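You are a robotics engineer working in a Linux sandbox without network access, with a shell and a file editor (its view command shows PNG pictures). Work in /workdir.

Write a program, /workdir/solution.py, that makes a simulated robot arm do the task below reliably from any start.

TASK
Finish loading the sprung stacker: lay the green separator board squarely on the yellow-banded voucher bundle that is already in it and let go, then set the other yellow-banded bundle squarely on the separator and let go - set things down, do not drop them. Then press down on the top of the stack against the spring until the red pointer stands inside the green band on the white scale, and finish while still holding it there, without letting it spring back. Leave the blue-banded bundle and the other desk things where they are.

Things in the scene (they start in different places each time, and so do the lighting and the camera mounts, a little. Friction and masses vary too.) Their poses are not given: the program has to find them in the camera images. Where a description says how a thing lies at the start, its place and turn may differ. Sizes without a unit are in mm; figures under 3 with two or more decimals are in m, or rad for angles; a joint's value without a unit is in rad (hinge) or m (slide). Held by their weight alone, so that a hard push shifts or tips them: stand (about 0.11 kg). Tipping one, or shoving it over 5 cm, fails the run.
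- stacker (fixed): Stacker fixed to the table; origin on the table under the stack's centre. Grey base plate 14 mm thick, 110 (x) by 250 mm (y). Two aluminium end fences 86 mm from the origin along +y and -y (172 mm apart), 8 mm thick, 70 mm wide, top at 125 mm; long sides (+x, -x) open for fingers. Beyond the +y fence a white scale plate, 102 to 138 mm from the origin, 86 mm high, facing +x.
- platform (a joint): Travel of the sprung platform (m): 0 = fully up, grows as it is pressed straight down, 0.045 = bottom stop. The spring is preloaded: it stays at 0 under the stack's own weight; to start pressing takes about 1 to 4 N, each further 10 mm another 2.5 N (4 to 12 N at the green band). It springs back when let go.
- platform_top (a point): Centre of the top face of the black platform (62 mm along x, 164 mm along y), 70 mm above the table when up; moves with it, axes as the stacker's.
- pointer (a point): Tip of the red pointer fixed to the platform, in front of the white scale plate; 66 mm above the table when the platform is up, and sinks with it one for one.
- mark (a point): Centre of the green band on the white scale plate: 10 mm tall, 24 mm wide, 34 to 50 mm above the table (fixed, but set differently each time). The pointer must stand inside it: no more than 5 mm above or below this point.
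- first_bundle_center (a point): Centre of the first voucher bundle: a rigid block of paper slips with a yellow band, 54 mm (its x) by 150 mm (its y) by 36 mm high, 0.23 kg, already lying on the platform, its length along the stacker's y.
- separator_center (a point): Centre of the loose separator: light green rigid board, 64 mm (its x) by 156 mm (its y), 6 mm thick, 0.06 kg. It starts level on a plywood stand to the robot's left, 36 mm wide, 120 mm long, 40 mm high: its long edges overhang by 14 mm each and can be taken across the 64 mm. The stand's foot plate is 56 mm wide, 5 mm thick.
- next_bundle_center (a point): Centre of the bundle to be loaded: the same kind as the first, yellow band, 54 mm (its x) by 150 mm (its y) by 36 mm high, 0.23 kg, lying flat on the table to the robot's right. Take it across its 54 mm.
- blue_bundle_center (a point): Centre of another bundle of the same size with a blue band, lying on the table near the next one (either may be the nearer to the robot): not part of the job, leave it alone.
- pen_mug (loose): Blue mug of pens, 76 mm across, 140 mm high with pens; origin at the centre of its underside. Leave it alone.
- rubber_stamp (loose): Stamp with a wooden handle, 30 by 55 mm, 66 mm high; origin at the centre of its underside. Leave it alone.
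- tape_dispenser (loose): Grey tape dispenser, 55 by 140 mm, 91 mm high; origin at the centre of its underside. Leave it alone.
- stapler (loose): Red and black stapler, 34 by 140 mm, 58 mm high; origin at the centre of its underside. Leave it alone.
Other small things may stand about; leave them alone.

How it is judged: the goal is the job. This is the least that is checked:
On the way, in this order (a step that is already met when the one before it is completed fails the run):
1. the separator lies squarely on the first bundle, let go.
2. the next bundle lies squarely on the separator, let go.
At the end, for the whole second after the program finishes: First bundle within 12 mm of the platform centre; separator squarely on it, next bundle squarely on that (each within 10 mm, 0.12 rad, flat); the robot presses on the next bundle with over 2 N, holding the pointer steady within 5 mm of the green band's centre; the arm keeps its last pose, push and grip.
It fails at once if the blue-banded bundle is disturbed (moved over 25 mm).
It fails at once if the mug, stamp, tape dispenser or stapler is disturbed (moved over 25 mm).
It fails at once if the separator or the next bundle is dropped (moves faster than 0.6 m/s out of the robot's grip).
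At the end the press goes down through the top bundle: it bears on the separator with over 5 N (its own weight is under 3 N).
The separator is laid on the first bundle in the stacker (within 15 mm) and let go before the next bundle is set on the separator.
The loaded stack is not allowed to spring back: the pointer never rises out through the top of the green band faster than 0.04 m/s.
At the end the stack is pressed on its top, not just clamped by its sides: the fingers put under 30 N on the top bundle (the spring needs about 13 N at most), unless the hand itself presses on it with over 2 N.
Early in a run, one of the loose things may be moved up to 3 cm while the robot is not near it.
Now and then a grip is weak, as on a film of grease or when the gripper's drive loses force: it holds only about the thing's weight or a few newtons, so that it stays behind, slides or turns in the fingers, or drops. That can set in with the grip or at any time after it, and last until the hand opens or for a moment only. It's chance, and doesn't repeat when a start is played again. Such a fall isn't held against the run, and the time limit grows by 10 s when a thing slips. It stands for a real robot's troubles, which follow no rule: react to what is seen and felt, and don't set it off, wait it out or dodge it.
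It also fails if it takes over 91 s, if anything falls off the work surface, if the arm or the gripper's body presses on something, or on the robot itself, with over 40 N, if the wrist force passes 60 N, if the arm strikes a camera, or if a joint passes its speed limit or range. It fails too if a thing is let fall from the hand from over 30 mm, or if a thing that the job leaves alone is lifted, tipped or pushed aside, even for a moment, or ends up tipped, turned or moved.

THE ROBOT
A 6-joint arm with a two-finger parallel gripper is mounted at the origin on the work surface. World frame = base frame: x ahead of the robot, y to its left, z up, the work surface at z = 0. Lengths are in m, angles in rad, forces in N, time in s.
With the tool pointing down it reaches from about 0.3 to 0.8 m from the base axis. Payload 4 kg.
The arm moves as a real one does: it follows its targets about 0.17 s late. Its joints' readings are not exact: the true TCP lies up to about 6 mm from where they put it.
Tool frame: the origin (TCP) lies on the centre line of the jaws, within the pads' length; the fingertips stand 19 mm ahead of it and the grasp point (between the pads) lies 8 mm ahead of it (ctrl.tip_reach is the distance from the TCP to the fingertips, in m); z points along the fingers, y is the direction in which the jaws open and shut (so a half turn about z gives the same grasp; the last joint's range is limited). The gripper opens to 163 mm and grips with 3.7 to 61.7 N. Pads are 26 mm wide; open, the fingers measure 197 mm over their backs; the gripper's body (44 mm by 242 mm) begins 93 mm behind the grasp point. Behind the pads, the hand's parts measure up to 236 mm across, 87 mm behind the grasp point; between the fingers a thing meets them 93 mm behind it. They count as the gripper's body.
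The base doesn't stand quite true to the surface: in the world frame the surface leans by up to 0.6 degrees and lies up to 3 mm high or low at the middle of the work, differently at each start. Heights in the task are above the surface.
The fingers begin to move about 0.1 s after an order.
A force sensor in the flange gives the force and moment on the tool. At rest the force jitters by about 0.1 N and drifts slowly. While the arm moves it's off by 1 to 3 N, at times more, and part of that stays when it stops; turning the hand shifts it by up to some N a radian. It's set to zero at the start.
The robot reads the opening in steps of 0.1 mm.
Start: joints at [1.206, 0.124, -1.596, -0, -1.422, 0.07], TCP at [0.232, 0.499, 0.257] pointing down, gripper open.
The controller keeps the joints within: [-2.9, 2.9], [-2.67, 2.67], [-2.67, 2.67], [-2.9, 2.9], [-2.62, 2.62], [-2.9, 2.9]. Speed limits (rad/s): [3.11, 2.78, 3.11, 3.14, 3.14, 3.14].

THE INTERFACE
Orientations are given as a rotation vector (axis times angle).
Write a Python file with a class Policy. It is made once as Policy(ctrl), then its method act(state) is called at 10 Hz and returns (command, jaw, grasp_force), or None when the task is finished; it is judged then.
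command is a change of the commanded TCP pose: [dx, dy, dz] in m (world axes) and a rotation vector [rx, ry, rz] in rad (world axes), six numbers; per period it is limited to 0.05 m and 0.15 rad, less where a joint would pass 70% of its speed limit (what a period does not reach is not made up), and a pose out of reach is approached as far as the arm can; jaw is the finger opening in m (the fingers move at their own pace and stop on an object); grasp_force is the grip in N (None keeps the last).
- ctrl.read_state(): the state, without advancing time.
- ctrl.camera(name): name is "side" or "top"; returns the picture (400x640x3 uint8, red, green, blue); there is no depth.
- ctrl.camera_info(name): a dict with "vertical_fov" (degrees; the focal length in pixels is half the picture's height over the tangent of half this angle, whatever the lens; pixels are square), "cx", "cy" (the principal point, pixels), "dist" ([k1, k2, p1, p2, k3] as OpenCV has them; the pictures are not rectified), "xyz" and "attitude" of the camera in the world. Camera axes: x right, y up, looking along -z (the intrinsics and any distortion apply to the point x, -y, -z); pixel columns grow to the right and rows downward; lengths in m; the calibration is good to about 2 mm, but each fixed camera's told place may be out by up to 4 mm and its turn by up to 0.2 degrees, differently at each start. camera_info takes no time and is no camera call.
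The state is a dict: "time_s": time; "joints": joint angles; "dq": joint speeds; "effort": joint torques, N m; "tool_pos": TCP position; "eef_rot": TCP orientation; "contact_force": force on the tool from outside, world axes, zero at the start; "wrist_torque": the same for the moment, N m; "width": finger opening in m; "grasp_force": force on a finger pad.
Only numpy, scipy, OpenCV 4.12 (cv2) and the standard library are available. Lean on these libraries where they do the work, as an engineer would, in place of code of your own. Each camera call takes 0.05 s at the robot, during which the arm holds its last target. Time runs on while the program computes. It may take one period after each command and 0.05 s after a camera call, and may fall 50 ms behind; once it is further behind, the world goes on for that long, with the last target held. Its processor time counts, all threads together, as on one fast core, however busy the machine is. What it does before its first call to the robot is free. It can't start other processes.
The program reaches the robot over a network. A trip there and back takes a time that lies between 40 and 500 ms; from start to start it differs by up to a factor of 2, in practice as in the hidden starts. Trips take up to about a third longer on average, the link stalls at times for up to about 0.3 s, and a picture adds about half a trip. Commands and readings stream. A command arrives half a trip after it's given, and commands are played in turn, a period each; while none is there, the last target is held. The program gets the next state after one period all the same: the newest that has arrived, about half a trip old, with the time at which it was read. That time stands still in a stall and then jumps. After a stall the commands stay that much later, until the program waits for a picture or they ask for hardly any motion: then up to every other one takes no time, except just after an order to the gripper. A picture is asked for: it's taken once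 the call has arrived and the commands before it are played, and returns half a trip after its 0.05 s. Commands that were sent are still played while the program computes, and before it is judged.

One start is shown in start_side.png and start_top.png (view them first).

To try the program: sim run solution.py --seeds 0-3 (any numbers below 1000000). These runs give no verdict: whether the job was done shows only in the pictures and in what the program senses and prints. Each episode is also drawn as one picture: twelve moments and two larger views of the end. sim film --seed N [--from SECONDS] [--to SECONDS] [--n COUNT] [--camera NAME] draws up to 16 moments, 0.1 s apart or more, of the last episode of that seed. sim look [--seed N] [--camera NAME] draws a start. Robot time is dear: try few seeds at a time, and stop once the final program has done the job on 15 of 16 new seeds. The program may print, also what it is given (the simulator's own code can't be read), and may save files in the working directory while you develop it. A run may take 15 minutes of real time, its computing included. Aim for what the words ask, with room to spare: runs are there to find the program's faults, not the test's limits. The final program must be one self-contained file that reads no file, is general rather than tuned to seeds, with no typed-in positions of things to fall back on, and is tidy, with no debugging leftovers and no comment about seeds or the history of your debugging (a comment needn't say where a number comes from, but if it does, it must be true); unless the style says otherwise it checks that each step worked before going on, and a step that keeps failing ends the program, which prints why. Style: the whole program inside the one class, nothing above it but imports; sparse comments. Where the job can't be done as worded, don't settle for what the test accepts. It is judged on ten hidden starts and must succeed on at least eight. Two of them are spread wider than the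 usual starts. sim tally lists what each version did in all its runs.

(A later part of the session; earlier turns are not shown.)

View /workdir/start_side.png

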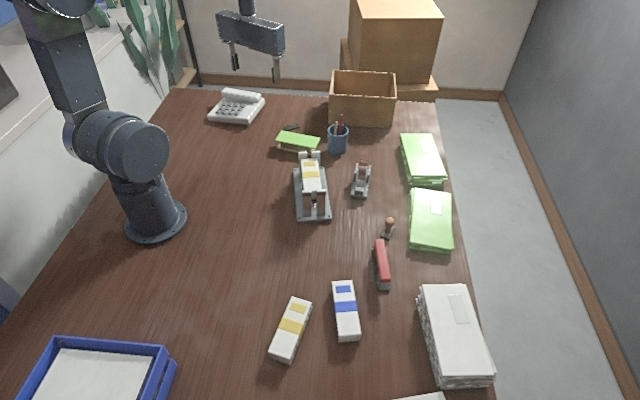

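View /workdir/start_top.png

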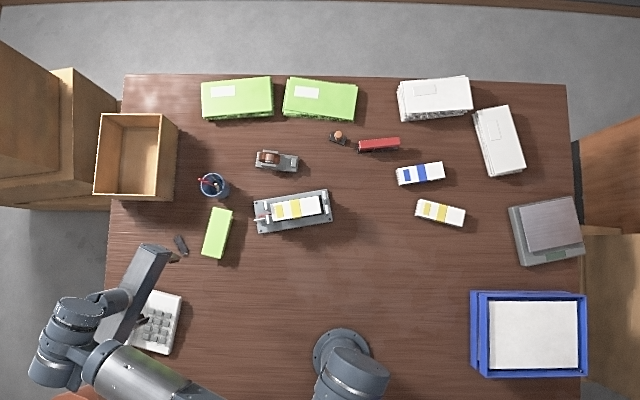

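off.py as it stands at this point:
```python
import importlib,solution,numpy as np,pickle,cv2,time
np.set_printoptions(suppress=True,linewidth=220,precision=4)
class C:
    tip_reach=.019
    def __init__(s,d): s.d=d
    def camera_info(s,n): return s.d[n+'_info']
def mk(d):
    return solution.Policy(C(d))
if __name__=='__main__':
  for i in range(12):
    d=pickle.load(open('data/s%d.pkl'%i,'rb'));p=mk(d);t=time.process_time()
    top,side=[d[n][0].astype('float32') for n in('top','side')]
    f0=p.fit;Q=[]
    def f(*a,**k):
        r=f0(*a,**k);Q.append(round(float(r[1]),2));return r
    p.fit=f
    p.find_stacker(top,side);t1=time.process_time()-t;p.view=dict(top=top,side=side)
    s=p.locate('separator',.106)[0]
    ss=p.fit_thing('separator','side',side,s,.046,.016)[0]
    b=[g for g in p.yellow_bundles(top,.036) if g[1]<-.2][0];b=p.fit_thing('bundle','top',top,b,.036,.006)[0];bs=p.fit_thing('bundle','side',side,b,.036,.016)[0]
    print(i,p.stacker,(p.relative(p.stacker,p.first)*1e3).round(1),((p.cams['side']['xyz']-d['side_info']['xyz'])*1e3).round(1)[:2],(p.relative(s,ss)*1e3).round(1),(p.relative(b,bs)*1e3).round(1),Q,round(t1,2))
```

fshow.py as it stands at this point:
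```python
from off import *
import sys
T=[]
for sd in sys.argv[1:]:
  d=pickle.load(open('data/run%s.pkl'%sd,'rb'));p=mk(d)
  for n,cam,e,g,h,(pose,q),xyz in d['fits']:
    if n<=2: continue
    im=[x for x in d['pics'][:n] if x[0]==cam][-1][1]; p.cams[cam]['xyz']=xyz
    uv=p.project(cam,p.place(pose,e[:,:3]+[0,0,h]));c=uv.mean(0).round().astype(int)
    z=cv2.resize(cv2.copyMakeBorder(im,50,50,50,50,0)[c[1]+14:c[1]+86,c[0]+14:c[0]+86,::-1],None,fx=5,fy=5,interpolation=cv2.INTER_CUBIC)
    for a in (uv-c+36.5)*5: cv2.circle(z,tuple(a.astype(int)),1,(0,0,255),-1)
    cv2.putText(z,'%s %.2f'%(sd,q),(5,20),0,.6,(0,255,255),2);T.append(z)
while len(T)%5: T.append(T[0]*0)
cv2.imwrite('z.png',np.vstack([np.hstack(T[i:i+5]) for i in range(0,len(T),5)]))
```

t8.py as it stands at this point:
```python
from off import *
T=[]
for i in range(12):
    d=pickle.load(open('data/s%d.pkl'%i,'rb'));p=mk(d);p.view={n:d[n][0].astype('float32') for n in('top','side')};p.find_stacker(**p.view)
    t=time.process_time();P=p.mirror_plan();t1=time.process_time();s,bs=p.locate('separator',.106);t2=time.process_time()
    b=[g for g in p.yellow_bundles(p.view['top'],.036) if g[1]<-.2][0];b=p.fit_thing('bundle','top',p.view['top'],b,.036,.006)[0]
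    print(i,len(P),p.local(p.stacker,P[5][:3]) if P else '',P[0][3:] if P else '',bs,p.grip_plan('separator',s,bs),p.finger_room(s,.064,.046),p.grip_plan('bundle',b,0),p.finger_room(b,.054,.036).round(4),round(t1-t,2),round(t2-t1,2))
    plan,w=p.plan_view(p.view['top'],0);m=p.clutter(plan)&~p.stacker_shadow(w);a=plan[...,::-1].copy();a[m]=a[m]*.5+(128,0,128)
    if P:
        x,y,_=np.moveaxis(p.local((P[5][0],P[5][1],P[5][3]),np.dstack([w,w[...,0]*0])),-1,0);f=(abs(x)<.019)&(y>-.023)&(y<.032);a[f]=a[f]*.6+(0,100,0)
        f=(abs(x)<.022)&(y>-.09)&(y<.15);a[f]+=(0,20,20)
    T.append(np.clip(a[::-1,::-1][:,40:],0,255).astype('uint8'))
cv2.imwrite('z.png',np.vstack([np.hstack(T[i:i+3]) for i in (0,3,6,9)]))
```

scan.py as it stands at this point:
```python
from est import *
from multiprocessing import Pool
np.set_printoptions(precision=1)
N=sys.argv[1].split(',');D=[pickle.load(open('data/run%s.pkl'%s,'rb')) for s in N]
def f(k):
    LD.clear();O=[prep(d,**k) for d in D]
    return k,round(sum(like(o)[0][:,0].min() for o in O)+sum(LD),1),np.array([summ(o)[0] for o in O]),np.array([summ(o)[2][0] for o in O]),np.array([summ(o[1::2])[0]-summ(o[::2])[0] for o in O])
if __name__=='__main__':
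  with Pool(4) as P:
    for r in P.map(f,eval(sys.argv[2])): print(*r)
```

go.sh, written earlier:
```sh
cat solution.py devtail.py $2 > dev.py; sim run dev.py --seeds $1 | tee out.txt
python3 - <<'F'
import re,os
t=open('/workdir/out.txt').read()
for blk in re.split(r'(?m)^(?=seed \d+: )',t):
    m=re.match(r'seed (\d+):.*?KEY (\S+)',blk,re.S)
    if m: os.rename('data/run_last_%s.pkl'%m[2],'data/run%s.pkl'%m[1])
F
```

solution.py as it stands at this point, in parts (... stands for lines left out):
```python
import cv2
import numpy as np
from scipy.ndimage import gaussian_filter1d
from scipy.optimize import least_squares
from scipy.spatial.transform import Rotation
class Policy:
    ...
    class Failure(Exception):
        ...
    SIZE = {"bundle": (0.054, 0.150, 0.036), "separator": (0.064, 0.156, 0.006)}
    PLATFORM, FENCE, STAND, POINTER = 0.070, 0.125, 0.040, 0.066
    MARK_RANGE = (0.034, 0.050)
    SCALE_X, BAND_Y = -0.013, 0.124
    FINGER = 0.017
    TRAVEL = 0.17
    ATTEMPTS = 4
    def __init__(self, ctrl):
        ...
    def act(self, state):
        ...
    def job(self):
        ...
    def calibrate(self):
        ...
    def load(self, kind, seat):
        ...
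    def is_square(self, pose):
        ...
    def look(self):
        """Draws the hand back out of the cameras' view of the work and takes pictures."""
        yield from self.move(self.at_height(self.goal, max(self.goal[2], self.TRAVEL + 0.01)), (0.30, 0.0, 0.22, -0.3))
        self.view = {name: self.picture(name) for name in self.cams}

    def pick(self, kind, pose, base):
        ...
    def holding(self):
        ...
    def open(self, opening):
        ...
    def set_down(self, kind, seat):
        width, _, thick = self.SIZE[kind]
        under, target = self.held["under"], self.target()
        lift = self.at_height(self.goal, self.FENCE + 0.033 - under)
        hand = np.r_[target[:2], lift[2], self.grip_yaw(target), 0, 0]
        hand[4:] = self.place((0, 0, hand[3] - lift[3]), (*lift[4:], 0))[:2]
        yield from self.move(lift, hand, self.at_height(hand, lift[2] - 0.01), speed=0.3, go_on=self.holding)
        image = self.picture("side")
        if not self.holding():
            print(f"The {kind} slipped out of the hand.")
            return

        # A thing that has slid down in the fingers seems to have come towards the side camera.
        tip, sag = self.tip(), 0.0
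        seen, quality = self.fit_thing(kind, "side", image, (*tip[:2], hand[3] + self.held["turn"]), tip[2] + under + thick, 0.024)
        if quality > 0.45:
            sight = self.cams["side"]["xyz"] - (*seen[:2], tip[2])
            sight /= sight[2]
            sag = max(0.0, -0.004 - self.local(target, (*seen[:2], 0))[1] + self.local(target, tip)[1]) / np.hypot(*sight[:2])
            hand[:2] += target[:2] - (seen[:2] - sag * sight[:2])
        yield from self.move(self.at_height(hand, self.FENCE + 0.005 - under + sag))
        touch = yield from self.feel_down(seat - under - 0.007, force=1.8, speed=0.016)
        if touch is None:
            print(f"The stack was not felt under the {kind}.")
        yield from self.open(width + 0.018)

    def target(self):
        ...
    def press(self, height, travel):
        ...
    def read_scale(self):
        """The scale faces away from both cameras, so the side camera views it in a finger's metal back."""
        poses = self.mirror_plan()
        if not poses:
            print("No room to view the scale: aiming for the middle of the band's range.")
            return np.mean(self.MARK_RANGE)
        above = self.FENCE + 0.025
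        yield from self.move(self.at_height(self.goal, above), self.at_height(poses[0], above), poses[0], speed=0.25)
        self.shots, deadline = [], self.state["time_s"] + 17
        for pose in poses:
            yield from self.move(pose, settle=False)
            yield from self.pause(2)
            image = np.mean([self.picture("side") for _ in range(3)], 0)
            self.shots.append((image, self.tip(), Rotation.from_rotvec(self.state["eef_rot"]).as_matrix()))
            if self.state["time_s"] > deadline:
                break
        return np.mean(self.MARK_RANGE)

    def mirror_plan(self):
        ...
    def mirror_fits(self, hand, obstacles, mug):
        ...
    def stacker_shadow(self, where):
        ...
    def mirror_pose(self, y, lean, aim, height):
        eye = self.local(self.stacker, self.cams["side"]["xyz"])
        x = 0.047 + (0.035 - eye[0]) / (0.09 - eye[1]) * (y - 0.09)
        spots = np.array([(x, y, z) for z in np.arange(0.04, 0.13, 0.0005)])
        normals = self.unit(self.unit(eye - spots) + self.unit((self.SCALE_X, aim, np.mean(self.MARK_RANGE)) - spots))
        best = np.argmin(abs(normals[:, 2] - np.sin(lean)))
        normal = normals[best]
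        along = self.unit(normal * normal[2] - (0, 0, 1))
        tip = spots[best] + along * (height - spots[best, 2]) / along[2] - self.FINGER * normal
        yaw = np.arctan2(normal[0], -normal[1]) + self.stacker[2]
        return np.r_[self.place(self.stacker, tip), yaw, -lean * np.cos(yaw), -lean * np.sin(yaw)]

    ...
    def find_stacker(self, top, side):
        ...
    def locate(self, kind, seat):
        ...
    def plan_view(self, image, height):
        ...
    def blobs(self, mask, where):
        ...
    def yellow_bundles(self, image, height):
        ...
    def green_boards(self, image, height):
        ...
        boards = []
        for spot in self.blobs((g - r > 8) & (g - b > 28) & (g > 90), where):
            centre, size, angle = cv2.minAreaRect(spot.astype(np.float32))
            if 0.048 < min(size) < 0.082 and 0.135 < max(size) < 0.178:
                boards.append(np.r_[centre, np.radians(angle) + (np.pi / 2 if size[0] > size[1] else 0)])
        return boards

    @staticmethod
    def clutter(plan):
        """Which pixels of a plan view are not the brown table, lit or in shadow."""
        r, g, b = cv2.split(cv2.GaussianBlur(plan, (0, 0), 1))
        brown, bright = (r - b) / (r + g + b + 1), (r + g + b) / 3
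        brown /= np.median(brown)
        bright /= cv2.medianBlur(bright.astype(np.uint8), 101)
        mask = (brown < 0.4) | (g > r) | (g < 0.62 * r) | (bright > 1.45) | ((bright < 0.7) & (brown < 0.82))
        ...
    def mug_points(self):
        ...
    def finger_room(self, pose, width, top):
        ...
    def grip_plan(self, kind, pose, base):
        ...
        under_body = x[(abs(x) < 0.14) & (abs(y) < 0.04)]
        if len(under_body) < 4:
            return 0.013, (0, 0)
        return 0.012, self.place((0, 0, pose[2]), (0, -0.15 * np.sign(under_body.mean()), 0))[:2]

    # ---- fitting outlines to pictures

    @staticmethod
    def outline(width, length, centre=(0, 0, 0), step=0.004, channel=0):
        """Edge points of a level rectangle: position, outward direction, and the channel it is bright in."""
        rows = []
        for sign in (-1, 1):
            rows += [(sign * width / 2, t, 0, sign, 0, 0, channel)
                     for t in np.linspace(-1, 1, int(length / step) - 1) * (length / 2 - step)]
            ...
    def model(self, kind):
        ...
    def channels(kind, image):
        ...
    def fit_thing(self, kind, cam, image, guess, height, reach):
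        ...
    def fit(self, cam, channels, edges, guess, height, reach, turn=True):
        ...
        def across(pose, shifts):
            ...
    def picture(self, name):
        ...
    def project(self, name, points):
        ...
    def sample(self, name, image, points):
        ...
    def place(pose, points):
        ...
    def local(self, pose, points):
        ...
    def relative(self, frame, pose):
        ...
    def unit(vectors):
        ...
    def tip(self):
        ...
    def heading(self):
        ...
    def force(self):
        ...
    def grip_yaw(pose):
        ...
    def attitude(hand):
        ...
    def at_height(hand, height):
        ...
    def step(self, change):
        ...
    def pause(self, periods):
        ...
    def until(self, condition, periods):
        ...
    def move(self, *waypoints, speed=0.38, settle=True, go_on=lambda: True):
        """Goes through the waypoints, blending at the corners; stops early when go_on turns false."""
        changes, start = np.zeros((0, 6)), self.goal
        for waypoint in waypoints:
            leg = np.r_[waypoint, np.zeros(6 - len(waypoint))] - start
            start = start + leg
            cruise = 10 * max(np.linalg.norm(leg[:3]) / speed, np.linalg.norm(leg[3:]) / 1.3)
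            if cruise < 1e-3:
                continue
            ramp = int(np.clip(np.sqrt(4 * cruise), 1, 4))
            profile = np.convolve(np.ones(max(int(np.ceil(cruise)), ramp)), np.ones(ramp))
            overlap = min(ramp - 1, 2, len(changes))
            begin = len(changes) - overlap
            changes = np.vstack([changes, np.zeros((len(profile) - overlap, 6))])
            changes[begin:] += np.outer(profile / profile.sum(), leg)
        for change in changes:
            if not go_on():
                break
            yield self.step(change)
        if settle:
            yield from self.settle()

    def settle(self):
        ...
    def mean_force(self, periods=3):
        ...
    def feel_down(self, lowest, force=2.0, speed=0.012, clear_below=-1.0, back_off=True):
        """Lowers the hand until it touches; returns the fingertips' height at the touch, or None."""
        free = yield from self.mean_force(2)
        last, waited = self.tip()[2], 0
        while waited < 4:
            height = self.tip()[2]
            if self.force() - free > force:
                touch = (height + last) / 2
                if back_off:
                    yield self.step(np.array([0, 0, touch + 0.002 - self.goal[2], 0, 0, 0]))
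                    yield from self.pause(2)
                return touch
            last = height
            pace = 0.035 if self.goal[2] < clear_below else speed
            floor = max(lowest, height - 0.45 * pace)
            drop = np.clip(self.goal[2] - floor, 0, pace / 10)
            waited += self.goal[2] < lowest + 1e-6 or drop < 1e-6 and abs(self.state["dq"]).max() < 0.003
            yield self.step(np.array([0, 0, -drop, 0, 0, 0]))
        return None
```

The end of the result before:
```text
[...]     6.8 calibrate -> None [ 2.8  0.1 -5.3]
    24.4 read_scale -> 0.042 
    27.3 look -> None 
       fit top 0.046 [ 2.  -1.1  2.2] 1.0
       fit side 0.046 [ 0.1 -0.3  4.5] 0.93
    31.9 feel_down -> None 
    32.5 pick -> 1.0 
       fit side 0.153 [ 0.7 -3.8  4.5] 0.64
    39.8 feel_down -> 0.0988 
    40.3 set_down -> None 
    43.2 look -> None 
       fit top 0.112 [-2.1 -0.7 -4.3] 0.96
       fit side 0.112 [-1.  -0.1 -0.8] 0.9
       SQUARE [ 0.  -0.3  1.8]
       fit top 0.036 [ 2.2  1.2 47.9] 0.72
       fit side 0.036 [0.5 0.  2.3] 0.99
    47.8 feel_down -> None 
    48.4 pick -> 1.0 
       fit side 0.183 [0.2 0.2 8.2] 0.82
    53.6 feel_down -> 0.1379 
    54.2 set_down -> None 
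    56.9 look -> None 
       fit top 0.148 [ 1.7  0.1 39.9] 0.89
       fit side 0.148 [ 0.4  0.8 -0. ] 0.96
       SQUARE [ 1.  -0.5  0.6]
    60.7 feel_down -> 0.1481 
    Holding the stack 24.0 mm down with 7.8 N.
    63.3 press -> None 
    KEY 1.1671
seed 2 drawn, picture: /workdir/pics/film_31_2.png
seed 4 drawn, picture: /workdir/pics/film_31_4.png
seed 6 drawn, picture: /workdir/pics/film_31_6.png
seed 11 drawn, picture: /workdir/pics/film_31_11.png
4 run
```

```bash
cd /workdir; cat > lg.py <<'E'
from off import *
import sys
d=pickle.load(open('data/run%s.pkl'%sys.argv[1],'rb'))
for st,g in d['log']:
    t=st['time_s']
    if float(sys.argv[2])<t<float(sys.argv[3]): print('%.2f w%.4f gf%.1f'%(t,st['width'],st['grasp_force']),((st['tool_pos']-[0,0,.019]-d['offset'])*1e3).round(1),(g[:3]*1e3).round(1),st['contact_force'].round(1),st['wrist_torque'].round(2))
E
python3 lg.py 11 51.5 54.5; echo; python3 lg.py 2 35 39.3; python3 fshow.py 2 11
```

View /workdir/z.png

```text
51.56 w0.0536 gf30.0 [545.  -90.9 154.7] [544.8 -90.9 154.7] [-0.2  5.7 -2. ] [-0.03  0.   -0.  ]
51.66 w0.0536 gf30.0 [545.1 -91.  154.7] [544.8 -90.9 154.7] [-0.4  5.5 -2.4] [-0.03  0.   -0.  ]
51.76 w0.0536 gf30.0 [545.1 -90.9 154.7] [544.8 -90.9 153.1] [-0.2  5.7 -2.3] [-0.02 -0.   -0.  ]
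51.86 w0.0536 gf30.0 [545.1 -91.  154.7] [544.8 -90.9 151.5] [-0.2  5.2 -2.2] [-0.02  0.    0.  ]
51.96 w0.0536 gf30.0 [545.5 -91.  154.7] [544.8 -90.9 149.9] [-0.2  5.3 -2.5] [-0.03  0.01  0.01]
52.06 w0.0536 gf30.0 [546.3 -91.1 154.7] [544.8 -90.9 148.3] [-0.2  5.9 -2.5] [-0.02  0.    0.  ]
52.16 w0.0536 gf30.0 [547.3 -91.2 154.7] [544.8 -90.9 147.5] [ 0.3  5.5 -2.2] [-0.03  0.    0.01]
52.25 w0.0536 gf30.0 [547.5 -91.2 153.7] [544.8 -90.9 147.5] [ 0.2  5.7 -1.9] [-0.03 -0.01 -0.  ]
52.36 w0.0536 gf30.0 [546.6 -91.1 151.1] [544.8 -90.9 146.5] [-0.3  5.5 -2.2] [-0.03  0.01  0.01]
52.46 w0.0536 gf30.0 [546.  -91.  149.3] [544.8 -90.9 144.9] [ 0.   5.4 -2.6] [-0.03  0.03  0.01]
52.56 w0.0536 gf30.0 [546.  -91.  148.7] [544.8 -90.9 143.3] [ 0.2  5.5 -2.3] [-0.02  0.01  0.02]
52.66 w0.0536 gf30.0 [546.1 -91.1 147.7] [544.8 -90.9 141.7] [ 0.6  5.9 -2.3] [-0.03  0.01  0.  ]
52.76 w0.0536 gf30.0 [546.  -91.  146.1] [544.8 -90.9 140.5] [ 0.3  5.5 -2.4] [-0.02  0.01  0.  ]
52.86 w0.0536 gf30.0 [545.8 -91.  144.3] [544.8 -90.9 138.9] [ 0.1  4.8 -2.5] [-0.03  0.01  0.02]
52.96 w0.0536 gf30.0 [545.8 -91.  142.8] [544.8 -90.9 137.3] [-0.   6.2 -2. ] [-0.03  0.    0.  ]
53.06 w0.0536 gf30.0 [545.8 -91.  141.5] [544.8 -90.9 135.7] [-0.   5.5 -2.3] [-0.03 -0.   -0.  ]
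53.16 w0.0536 gf30.0 [545.9 -91.  140.1] [544.8 -90.9 134.3] [-0.4  5.5 -2.4] [-0.03  0.    0.02]
53.26 w0.0536 gf30.0 [545.9 -91.  138.5] [544.8 -90.9 132.9] [ 0.2  5.2 -2.3] [-0.02 -0.    0.01]
53.36 w0.0536 gf30.0 [545.9 -91.  137.4] [544.8 -90.9 131.4] [-1.3  6.1  3.5] [ 0.06  0.4  -0.  ]
53.46 w0.0536 gf30.0 [546.  -91.  136.1] [544.8 -90.9 139.9] [-2.1  6.   4. ] [0.01 0.48 0.01]
53.56 w0.0536 gf30.0 [546.  -91.  134.5] [544.8 -90.9 139.9] [-1.1  5.5  3.8] [-0.04  0.27  0.  ]
53.58 w0.0536 gf30.0 [546.  -91.  134.3] [544.8 -90.9 139.9] [-0.1  5.6  3.4] [-0.07  0.11 -0.01]
53.58 w0.0536 gf30.0 [546.  -91.  134.3] [544.8 -90.9 139.9] [-0.1  5.6  3.4] [-0.07  0.11 -0.01]
53.85 w0.0536 gf30.0 [544.6 -90.9 138. ] [544.8 -90.9 139.9] [-1.3  6.3  2.2] [0.01 0.14 0.01]
53.96 w0.0536 gf30.0 [544.9 -90.9 139.3] [544.8 -90.9 139.9] [ 0.1  5.7 -2.7] [-0.02 -0.01  0.  ]
54.06 w0.0615 gf0.0 [545.1 -91.  139.8] [544.8 -90.9 139.9] [ 0.4  5.8 -0.1] [0. 0. 0.]
54.16 w0.0706 gf0.0 [545.6 -91.  140.6] [544.8 -90.9 139.9] [ 0.3  5.6 -0.1] [-0.01 -0.    0.01]
54.25 w0.0719 gf0.0 [545.8 -91.  140.9] [544.8 -90.9 150. ] [0.2 5.9 0.1] [-0.01  0.    0.01]
54.36 w0.0720 gf0.0 [545.8 -91.  141. ] [539.7 -89.  170.8] [ 0.4  5.9 -0. ] [-0.02  0.    0.01]
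54.46 w0.0720 gf0.0 [545.7 -91.  141.1] [529.5 -85.2 182.5] [ 0.8  6.5 -0.1] [-0.01 -0.01  0.01]

35.16 w0.0637 gf30.0 [502.9  56.2 139.4] [503.   55.3 122. ] [-5.1  1.4 -0.7] [-0.01 -0.03 -0.  ]
35.25 w0.0637 gf30.0 [503.1  56.2 139.3] [503.   55.3 122. ] [-5.1  1.7 -0.4] [-0.    0.01 -0.01]
35.36 w0.0637 gf30.0 [505.2  55.9 133.9] [503.   55.3 122. ] [-5.1  2.7  0.4] [-0.01 -0.08 -0.  ]
35.45 w0.0637 gf30.0 [503.1  54.7 124.7] [503.   55.3 122. ] [-5.4  2.9 -1.3] [-0.02 -0.02 -0.01]
35.55 w0.0637 gf30.0 [501.8  54.1 120.4] [503.   55.3 122. ] [-5.2  1.6 -1.3] [-0.01 -0.03 -0.  ]
35.65 w0.0637 gf30.0 [502.4  54.2 120.3] [503.   55.3 122. ] [-4.3  1.9 -0. ] [ 0.   -0.05 -0.  ]
35.75 w0.0637 gf30.0 [502.5  54.2 120.3] [502.3  54.2 120.3] [-4.5  1.6 -0.5] [-0.01 -0.04 -0.01]
35.85 w0.0637 gf30.0 [502.6  54.3 120.3] [502.3  54.2 120.3] [-4.3  1.5 -0.3] [-0.01 -0.03 -0.01]
35.96 w0.0637 gf30.0 [502.7  54.3 120.7] [502.3  54.2 118.7] [-4.5  1.4 -0.6] [-0.   -0.03 -0.01]
36.06 w0.0637 gf30.0 [502.8  54.3 121. ] [502.3  54.2 117.1] [-4.8  1.8 -0.4] [-0.01 -0.04 -0.  ]
36.15 w0.0637 gf30.0 [503.3  54.4 121.1] [502.3  54.2 115.5] [-4.8  2.  -0.6] [-0.01 -0.03 -0.01]
36.26 w0.0637 gf30.0 [504.2  54.6 121.1] [502.3  54.2 113.9] [-5.4  1.9 -0.5] [-0.02 -0.03 -0.01]
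36.36 w0.0637 gf30.0 [505.1  54.7 120.8] [502.3  54.2 113.9] [-5.   1.4 -0.3] [-0.   -0.05  0.  ]
36.46 w0.0637 gf30.0 [504.8  54.7 118.8] [502.3  54.2 113.6] [-4.7  1.  -0.2] [-0.01 -0.04  0.  ]
36.54 w0.0637 gf30.0 [503.9  54.5 116.7] [502.3  54.2 112. ] [-4.9  1.4  0.2] [-0.01 -0.03  0.  ]
36.66 w0.0637 gf30.0 [503.5  54.4 115.5] [502.3  54.2 110.4] [-4.8  1.6 -0.5] [-0.   -0.03 -0.01]
36.75 w0.0637 gf30.0 [503.7  54.5 114.9] [502.3  54.2 108.8] [-4.5  1.3 -0.2] [-0.01 -0.03 -0.01]
36.86 w0.0637 gf30.0 [503.7  54.5 113.4] [502.3  54.2 107.7] [-4.6  1.6 -0.6] [-0.01 -0.03 -0.01]
36.96 w0.0637 gf30.0 [503.5  54.4 111.6] [502.3  54.2 106.2] [-4.7  1.8 -0.3] [ 0.   -0.03 -0.  ]
37.06 w0.0637 gf30.0 [503.3  54.4 110. ] [502.3  54.2 104.6] [-4.4  2.3 -0.6] [-0.01 -0.02 -0.  ]
37.16 w0.0637 gf30.0 [503.4  54.4 108.7] [502.3  54.2 103. ] [-4.4  1.3 -0.8] [-0.01 -0.03  0.  ]
37.26 w0.0637 gf30.0 [503.5  54.4 107.3] [502.3  54.2 101.5] [-4.3  2.1 -0.8] [-0.01 -0.03 -0.01]
37.36 w0.0637 gf30.0 [503.4  54.4 105.7] [502.3  54.2 100.1] [-4.6  2.5  0.2] [-0.   -0.02 -0.01]
37.45 w0.0637 gf30.0 [503.4  54.4 104.2] [502.3  54.2  98.5] [-5.   1.8 -0.4] [-0.02 -0.03 -0.01]
37.56 w0.0637 gf30.0 [503.4  54.4 102.6] [502.3  54.2  97. ] [-4.9  1.8 -0.3] [-0.01 -0.03 -0.01]
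37.59 w0.0637 gf30.0 [503.4  54.4 102.1] [502.3  54.2  95.4] [-4.5  1.1 -0. ] [-0.   -0.03  0.  ]
37.59 w0.0637 gf30.0 [503.4  54.4 102.1] [502.3  54.2  94.9] [-4.5  1.1 -0. ] [-0.   -0.03  0.  ]
37.85 w0.0637 gf30.0 [503.2  54.4  98.7] [502.3  54.2  94.9] [-4.4  1.6 -0.2] [ 0.01 -0.03 -0.01]
37.96 w0.0637 gf30.0 [503.3  54.4  98.4] [502.3  54.2  93.3] [-4.8  1.6  0.4] [-0.01 -0.03 -0.  ]
38.05 w0.0637 gf30.0 [503.6  54.4  98. ] [502.3  54.2  91.7] [-4.5  1.6 -0.2] [-0.01 -0.04 -0.  ]
38.16 w0.0637 gf30.0 [503.5  54.4  96.9] [502.3  54.2  91. ] [-4.5  1.7 -0.5] [-0.01 -0.03 -0.  ]
38.25 w0.0637 gf30.0 [503.5  54.4  96.1] [502.3  54.2  91. ] [-7.1  1.8  5.9] [0.07 0.49 0.01]
38.36 w0.0637 gf30.0 [503.5  54.4  94.7] [502.3  54.2  98.5] [-6.2  2.   6.1] [0.06 0.49 0.01]
38.45 w0.0637 gf30.0 [503.5  54.4  93.5] [502.3  54.2  98.5] [-6.1  1.8  5.8] [0.12 0.42 0.01]
38.55 w0.0637 gf30.0 [503.5  54.4  93.1] [502.3  54.2  98.5] [-5.9  2.1  6.1] [0.16 0.4  0.  ]
38.66 w0.0637 gf30.0 [503.1  54.4  93.6] [502.3  54.2  98.5] [-3.   2.3  4.5] [ 0.14 -0.24 -0.02]
38.76 w0.0637 gf30.0 [502.2  54.2  95.1] [502.3  54.2  98.5] [-3.5  2.   4.5] [ 0.09 -0.23 -0.02]
38.86 w0.0637 gf30.0 [502.2  54.2  96.1] [502.3  54.2  98.5] [-3.7  1.5  4.8] [-0.05 -0.18 -0.  ]
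38.96 w0.0756 gf0.0 [501.4  54.   96.1] [502.3  54.2  98.5] [-4.5  1.6 -0.3] [-0.02 -0.03 -0.01]
39.06 w0.0813 gf0.0 [501.6  54.1  96.8] [502.3  54.2  98.5] [-5.3  1.4 -0.1] [-0.01 -0.03 -0.01]
39.15 w0.0819 gf0.0 [502.5  54.2  98.2] [502.3  54.2 112.1] [-4.5  2.  -0.3] [-0.01 -0.04  0.  ]
39.26 w0.0820 gf0.0 [503.1  54.4  99.2] [502.3  54.2 139.2] [-5.1  1.8 -0.3] [-0.01 -0.05  0.01]
```

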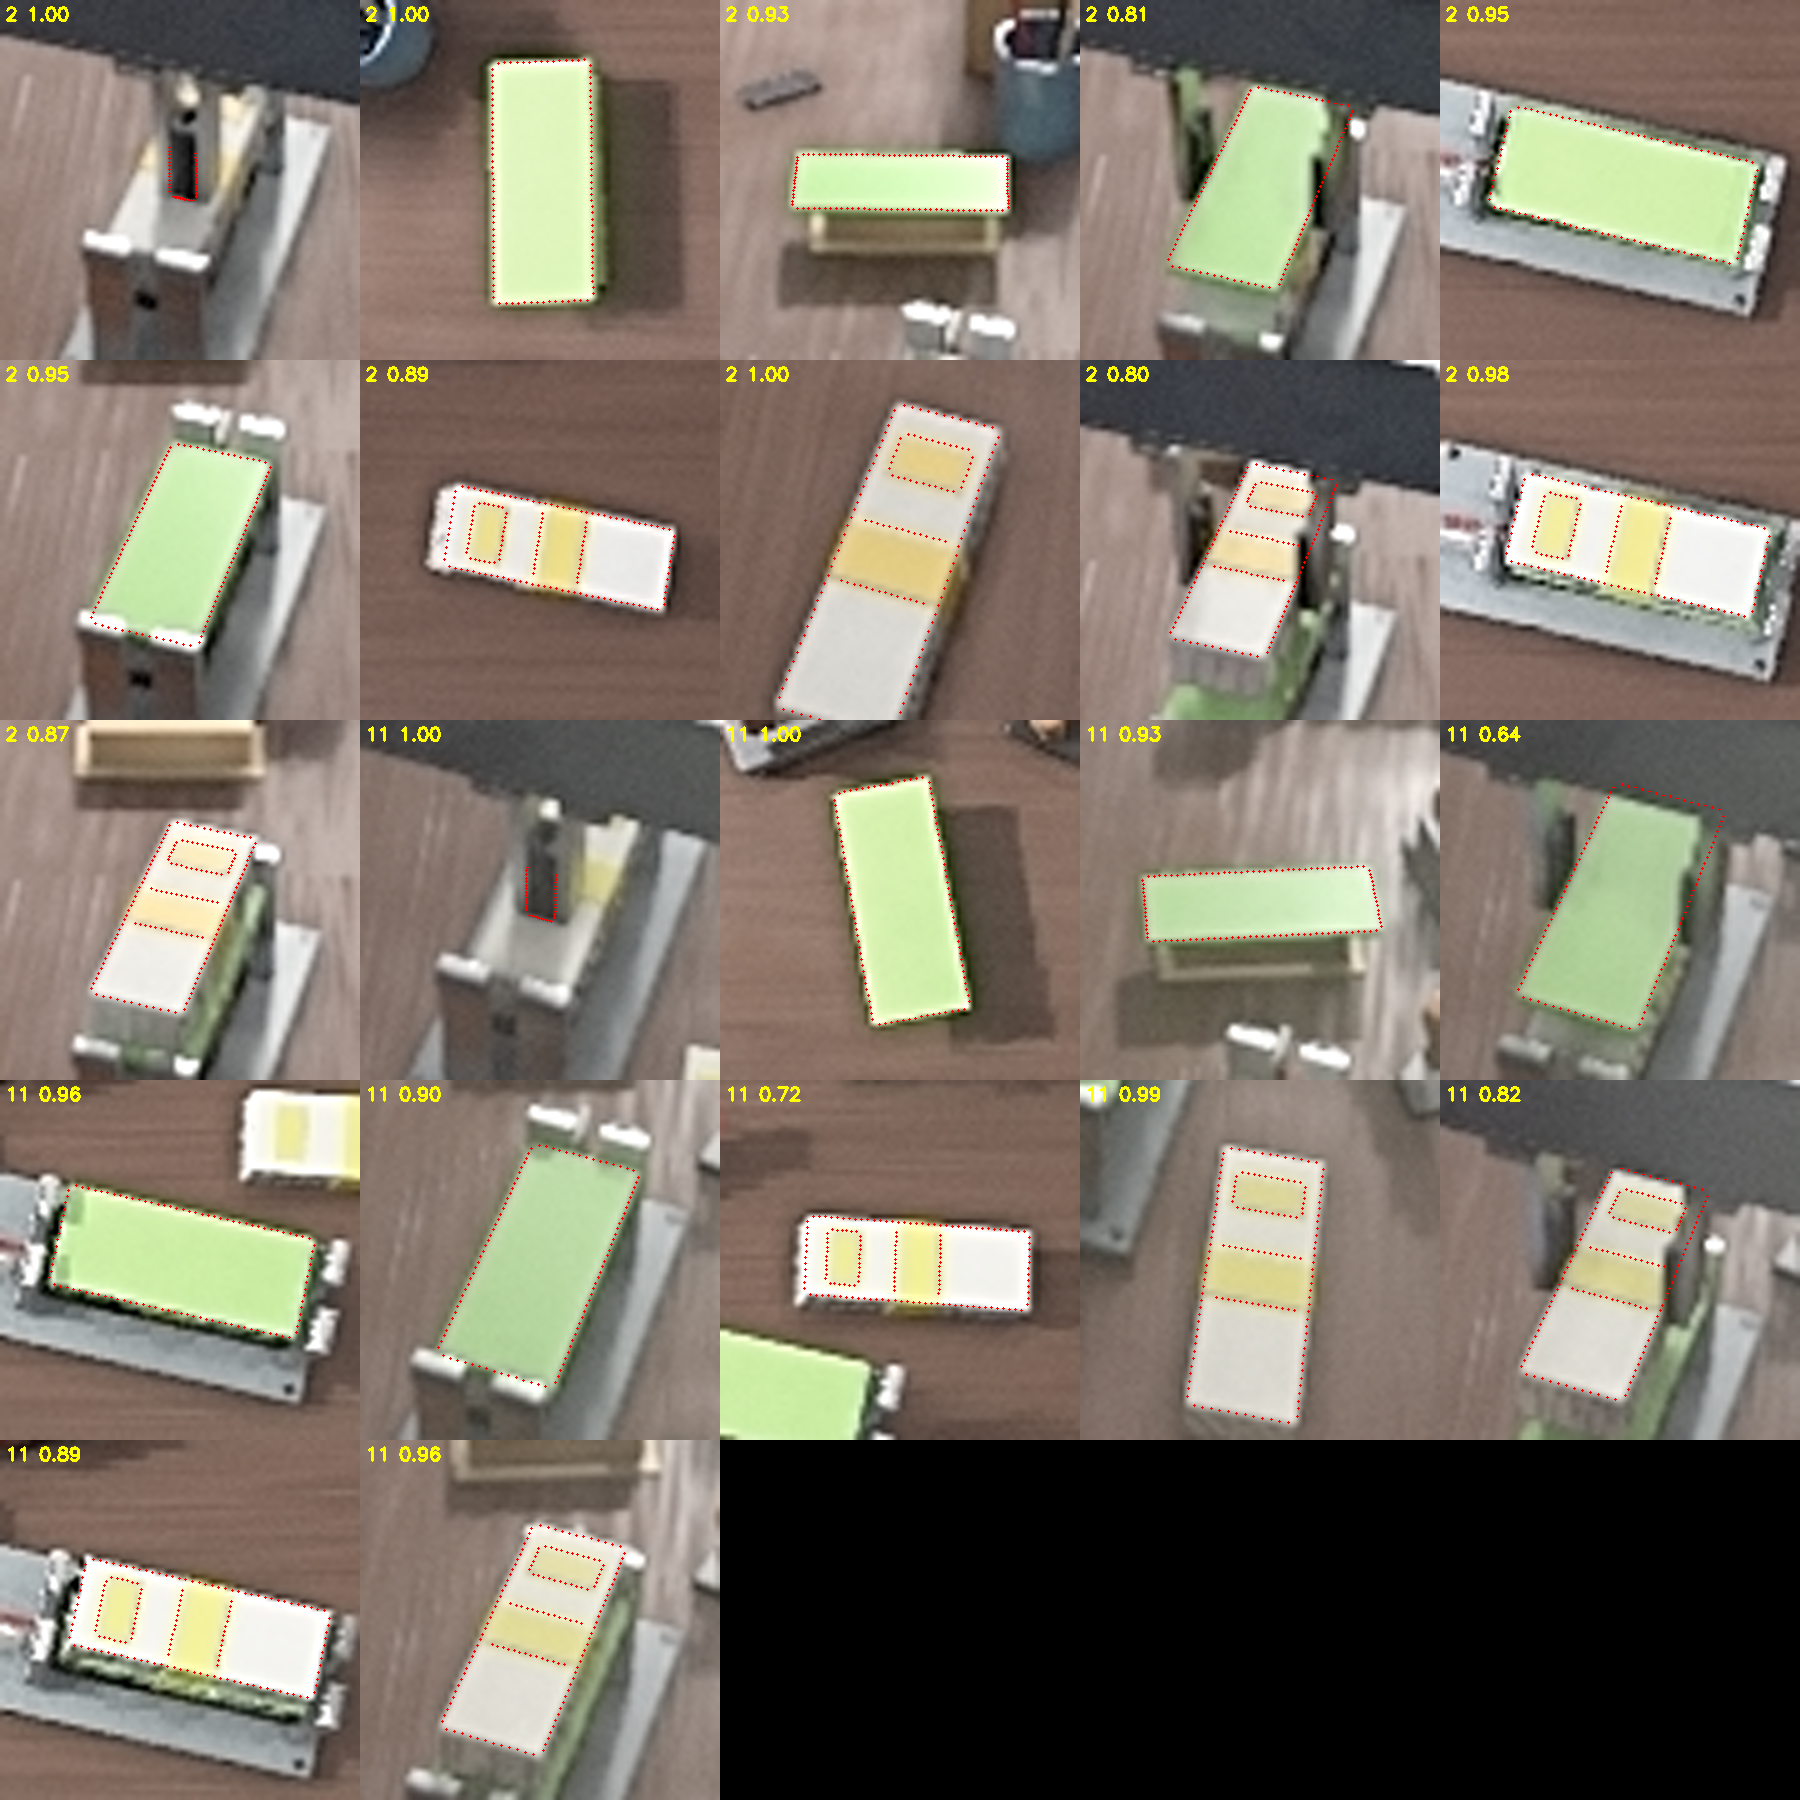

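```bash
cd /workdir; python3 - <<'E'
t=open('solution.py').read()
def rep(a,b):
    global t
    assert a in t,a
    t=t.replace(a,b)
rep("hand[:2] += target[:2] - (seen[:2] - sag * sight[:2])","hand[:2] = tip[:2] + target[:2] - (seen[:2] - sag * sight[:2])")
rep('''        last, waited = self.tip()[2], 0
        while waited < 4:
''','''        last, waited = self.tip()[2], 0
        for _ in range(int(20 * (last - lowest) / speed) + 20):
''')
rep('''            floor = max(lowest, height - 0.45 * pace)
            drop = np.clip(self.goal[2] - floor, 0, pace / 10)
            waited += self.goal[2] < lowest + 1e-6 or drop < 1e-6 and abs(self.state["dq"]).max() < 0.003
            yield self.step(np.array([0, 0, -drop, 0, 0, 0]))
        return None
''','''            floor = max(lowest, height - 0.48 * pace)
            waited += self.goal[2] < lowest + 1e-6
            if waited > 4:
                return None
            yield self.step(np.array([0, 0, -np.clip(self.goal[2] - floor, 0, pace / 10), 0, 0, 0]))
        raise self.Failure("the hand does not come down")
''')
rep('''        above = self.FENCE + 0.025
        yield from self.move(self.at_height(self.goal, above), self.at_height(poses[0], above), poses[0], speed=0.25)
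''','''        above = self.FENCE + 0.025
        yield from self.move(self.at_height(self.goal, above), self.at_height(poses[0], above)[:4], poses[0], speed=0.25)
''')
rep("self.at_height(self.goal, max(self.goal[2], self.TRAVEL + 0.01)), (0.30","self.at_height(self.goal, max(self.goal[2], self.TRAVEL + 0.01))[:4], (0.30")
rep('''        return np.r_[self.place(self.stacker, tip), yaw, -lean * np.cos(yaw), -lean * np.sin(yaw)]
''','''        hand = np.r_[self.place(self.stacker, tip), yaw, -lean * np.cos(yaw), -lean * np.sin(yaw)]
        return hand if lean < 0.02 or self.stretch(hand) < 0.85 else self.mirror_pose(y, lean - 0.015, aim, height)
''')
rep('''    @staticmethod
    def at_height(''','''    def stretch(self, hand):
        """Distance from the shoulder to the wrist, 0.87 at full stretch (lengths fitted to joint readings)."""
        wrist = hand[:3] - self.attitude(hand).apply((0, 0, 0.3235 + self.ctrl.tip_reach))
        return np.linalg.norm(wrist - (0, 0, 0.297))

    @staticmethod
    def at_height(''')
rep('''            start = start + leg
''','''            start = start + leg
            if self.stretch(start) > 0.86:
                raise self.Failure("a target is out of reach")
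''')
open('solution.py','w').write(t)
E
python3 t8.py | cut -c1-100;  bash go.sh 4,5,3,1 | grep -v fit; python3 pool.py 2 11 6 4 5 3 1 2>/dev/null; export OMP_NUM_THREADS=1 OPENBLAS_NUM_THREADS=1;python3 scan.py 2,11,6,4,5,3,1 "[dict(by=b,al=a,sd=s,sc=.5,si=.7,li=4,wn=.8) for s in(2,3,4) for b,a in[(.12,.11),(.115,.11),(.125,.11),(.12,.16)]]"
```

View /workdir/z.png

```text
0 15 [0.0479 0.1331 0.026 ] [-1.0718 -0.1675  0.3073] 0.04 (0.013, (0, 0)) 0.012 (0.023, (0, 0)) 0.0
1 15 [0.0624 0.1322 0.026 ] [-0.7509 -0.2559  0.2388] 0.04 (0.013, (0, 0)) 0.012 (0.023, (0, 0)) 0.0
2 15 [0.0428 0.1346 0.0261] [-0.9532 -0.2027  0.2854] 0.04 (0.013, (0, 0)) 0.012 (0.023, (0, 0)) 0.0
3 15 [0.0566 0.1326 0.026 ] [-0.875  -0.2244  0.2686] 0.04 (0.013, (0, 0)) 0.012 (0.023, (0, 0)) 0.0
4 15 [0.0494 0.1338 0.026 ] [-1.0055 -0.1312  0.2069] 0.04 (0.012, array([ 0.1496, -0.0112])) 0.012 
5 15 [0.0453 0.1344 0.0261] [-0.8861 -0.2213  0.2711] 0.04 (0.013, (0, 0)) 0.012 (0.023, (0, 0)) 0.0
6 15 [0.0523 0.1234 0.0261] [-0.9931 -0.1911  0.2932] 0.04 (0.013, (0, 0)) 0.012 (0.023, (0, 0)) 0.0
7 15 [0.0488 0.1333 0.026 ] [-0.9734 -0.1969  0.2894] 0.04 (0.013, (0, 0)) 0.012 (0.023, (0, 0)) 0.0
8 15 [0.0561 0.1336 0.0261] [-0.7435 -0.2576  0.2369] 0.04 (0.013, (0, 0)) 0.012 (0.023, (0, 0)) 0.0
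9 15 [0.0537 0.1337 0.026 ] [-0.7218 -0.2627  0.2313] 0.04 (0.013, (0, 0)) 0.012 (0.023, (0, 0)) 0.0
10 15 [0.0413 0.1343 0.026 ] [-0.925  -0.2106  0.2795] 0.04 (0.013, (0, 0)) 0.012 (0.023, (0, 0)) 0.
11 15 [0.0428 0.1333 0.026 ] [-1.0193 -0.1834  0.2981] 0.04 (0.013, (0, 0)) 0.012 (0.023, (0, 0)) 0.
seed 4: ran (66.25 s, 0.72 s of it while the program computed)
  peaks (forces smoothed over 0.04 s; joint_speed as a share of its limit): {'wrist_N': 10.2, 'joint_speed': 0.43}
  printed:
    6.2 feel_down -> 0.1038 
    6.8 calibrate -> None [ 1.   0.7 -2.2]
    25.0 read_scale -> 0.042 
    28.2 look -> None 
    32.9 feel_down -> None 
    33.5 pick -> 1.0 
    39.5 feel_down -> 0.111 
    40.0 set_down -> None 
    42.8 look -> None 
       SQUARE [ 3.2 -3.   2.3]
    48.2 feel_down -> None 
    48.7 pick -> 1.0 
    55.5 feel_down -> 0.1218 
    55.9 set_down -> None 
    58.6 look -> None 
       SQUARE [ 0.5  0.9 -5.2]
    62.3 feel_down -> 0.1481 
    Holding the stack 24.0 mm down with 9.5 N.
    64.8 press -> None 
    KEY 1.1004
seed 5: ran (62.28 s, 0.57 s of it while the program computed)
  peaks (forces smoothed over 0.04 s; joint_speed as a share of its limit): {'wrist_N': 9.05, 'joint_speed': 0.41}
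  printed:
    6.2 feel_down -> 0.1013 
    6.6 calibrate -> None [ 0.6 -0.9 -4.7]
    23.6 read_scale -> 0.042 
    26.3 look -> None 
    30.9 feel_down -> None 
    31.4 pick -> 1.0 
    37.1 feel_down -> 0.1052 
    37.5 set_down -> None 
    40.2 look -> None 
       SQUARE [ 3.2 -5.3 -0.4]
    45.4 feel_down -> None 
    45.9 pick -> 1.0 
    51.4 feel_down -> 0.1287 
    51.8 set_down -> None 
    54.6 look -> None 
       SQUARE [ 0.3 -6.3  1.6]
    58.4 feel_down -> 0.1482 
    Holding the stack 24.0 mm down with 8.8 N.
    60.8 press -> None 
    KEY 1.2276
seed 3: ran (63.53 s, 0.65 s of it while the program computed)
  peaks (forces smoothed over 0.04 s; joint_speed as a share of its limit): {'wrist_N': 7.79, 'joint_speed': 0.39}
  printed:
    6.1 feel_down -> 0.1005 
    6.6 calibrate -> None [-2.  -0.6 -5.5]
    24.2 read_scale -> 0.042 
    27.1 look -> None 
    31.7 feel_down -> None 
    32.3 pick -> 1.0 
    38.7 feel_down -> 0.0979 
    39.1 set_down -> None 
    41.7 look -> None 
       SQUARE [-2.  -1.9 -5.4]
    47.1 feel_down -> None 
    47.7 pick -> 1.0 
    53.3 feel_down -> 0.126 
    53.7 set_down -> None 
    56.2 look -> None 
       SQUARE [-0.8  4.7  8. ]
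    59.7 feel_down -> 0.1473 
    Holding the stack 24.0 mm down with 7.9 N.
    62.1 press -> None 
    KEY 1.1837
seed 1: ran (62.25 s, 0.56 s of it while the program computed)
  peaks (forces smoothed over 0.04 s; joint_speed as a share of its limit): {'wrist_N': 8.9, 'joint_speed': 0.39}
  printed:
    5.9 feel_down -> 0.1016 
    6.3 calibrate -> None [ 2.9 -8.4 -4.4]
    22.9 read_scale -> 0.042 
    25.7 look -> None 
    30.3 feel_down -> None 
    30.9 pick -> 1.0 
    37.2 feel_down -> 0.0982 
    37.6 set_down -> None 
    40.0 look -> None 
       SQUARE [-2.  -0.2 -6.5]
    45.1 feel_down -> None 
    45.6 pick -> 1.0 
    52.3 feel_down -> 0.1205 
    52.7 set_down -> None 
    55.0 look -> None 
       SQUARE [-1.4 -1.4 -0.8]
    58.3 feel_down -> 0.148 
    Holding the stack 24.0 mm down with 8.0 N.
    60.8 press -> None 
    KEY 1.2157
seed 1 drawn, picture: /workdir/pics/film_35_1.png
seed 3 drawn, picture: /workdir/pics/film_35_3.png
seed 4 drawn, picture: /workdir/pics/film_35_4.png
seed 5 drawn, picture: /workdir/pics/film_35_5.png
4 run
{'by': 0.12, 'al': 0.11, 'sd': 2, 'sc': 0.5, 'si': 0.7, 'li': 4, 'wn': 0.8} -9722.1 [39.6 33.1 39.2 37.1 45.2 40.1 45. ] [18.6 13.4  4.1  7.3 19.5  7.2  9.2] [ 3.1 -4.5 -5.8  8.2  3.6  7.4 -4.5]
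{'by': 0.115, 'al': 0.11, 'sd': 2, 'sc': 0.5, 'si': 0.7, 'li': 4, 'wn': 0.8} -9777.7 [40.1 34.5 43.  42.3 46.4 43.5 51.3] [19.  13.4  3.5  7.4 20.1  8.  11.9] [ 2.5 -4.6 -4.4  8.1  3.1  7.4 -2.8]
{'by': 0.125, 'al': 0.11, 'sd': 2, 'sc': 0.5, 'si': 0.7, 'li': 4, 'wn': 0.8} -9608.3 [39.  31.9 38.  33.5 44.2 36.6 38.2] [19.8 14.1  5.9  9.1 20.2  8.  11.6] [ 3.6 -4.6 -5.4  6.7  3.8  5.5 -7.6]
{'by': 0.12, 'al': 0.16, 'sd': 2, 'sc': 0.5, 'si': 0.7, 'li': 4, 'wn': 0.8} -9734.4 [40.4 33.5 40.1 37.1 46.  41.5 48.7] [28.  21.3  6.6 12.6 31.3 13.4 21.9] [ 3.2 -4.7 -5.6  7.6  3.8  5.7 -3.1]
{'by': 0.12, 'al': 0.11, 'sd': 3, 'sc': 0.5, 'si': 0.7, 'li': 4, 'wn': 0.8} -9766.5 [39.8 32.9 37.7 37.6 45.9 40.9 42.3] [27.5 19.1  5.8 10.  30.8 12.3 13.6] [ 2.9 -3.8 -6.2  8.9  3.9  7.7 -6.8]
{'by': 0.115, 'al': 0.11, 'sd': 3, 'sc': 0.5, 'si': 0.7, 'li': 4, 'wn': 0.8} -9790.7 [40.1 34.1 40.8 42.7 46.7 43.3 50.9] [28.2 19.4  5.6 12.  31.6 13.2 17.3] [ 2.3 -4.  -4.   7.8  3.1  7.7 -2.6]
{'by': 0.125, 'al': 0.11, 'sd': 3, 'sc': 0.5, 'si': 0.7, 'li': 4, 'wn': 0.8} -9680.1 [39.5 31.7 37.5 33.2 45.1 38.7 34.1] [28.8 19.7  8.4 11.5 32.  13.4 16.6] [  3.4  -3.7  -6.1   8.    4.2   6.7 -11.8]
{'by': 0.12, 'al': 0.16, 'sd': 3, 'sc': 0.5, 'si': 0.7, 'li': 4, 'wn': 0.8} -9757.6 [40.4 33.1 40.4 37.8 46.3 42.9 48.9] [39.7 28.7 11.3 16.7 46.6 22.1 36.5] [ 2.6 -3.7 -6.4  8.5  3.8  5.3 -2.9]
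{'by': 0.12, 'al': 0.11, 'sd': 4, 'sc': 0.5, 'si': 0.7, 'li': 4, 'wn': 0.8} -9739.1 [39.7 32.4 38.8 38.7 46.1 42.  42.6] [39.4 25.2 10.4 13.2 45.5 19.8 23.5] [ 2.1 -2.8 -6.6 10.1  3.8  6.4 -5.3]
{'by': 0.115, 'al': 0.11, 'sd': 4, 'sc': 0.5, 'si': 0.7, 'li': 4, 'wn': 0.8} -9749.0 [39.8 33.5 41.7 43.9 47.  43.8 50.1] [40.8 25.9  9.7 17.1 51.7 21.5 28.5] [ 1.4 -3.2 -4.9  8.3  2.8  6.1 -2.6]
{'by': 0.125, 'al': 0.11, 'sd': 4, 'sc': 0.5, 'si': 0.7, 'li': 4, 'wn': 0.8} -9670.0 [39.7 31.4 38.8 33.8 45.8 40.6 33.9] [40.7 25.7 13.2 13.6 46.5 22.3 26. ] [  2.8  -2.5  -6.4   9.8   4.5   5.7 -10. ]
{'by': 0.12, 'al': 0.16, 'sd': 4, 'sc': 0.5, 'si': 0.7, 'li': 4, 'wn': 0.8} -9719.6 [40.  32.6 42.6 38.8 46.5 43.7 48.6] [55.1 36.7 18.6 21.2 64.7 34.5 55. ] [ 1.4 -2.6 -6.   9.8  3.8  4.  -3.5]
```

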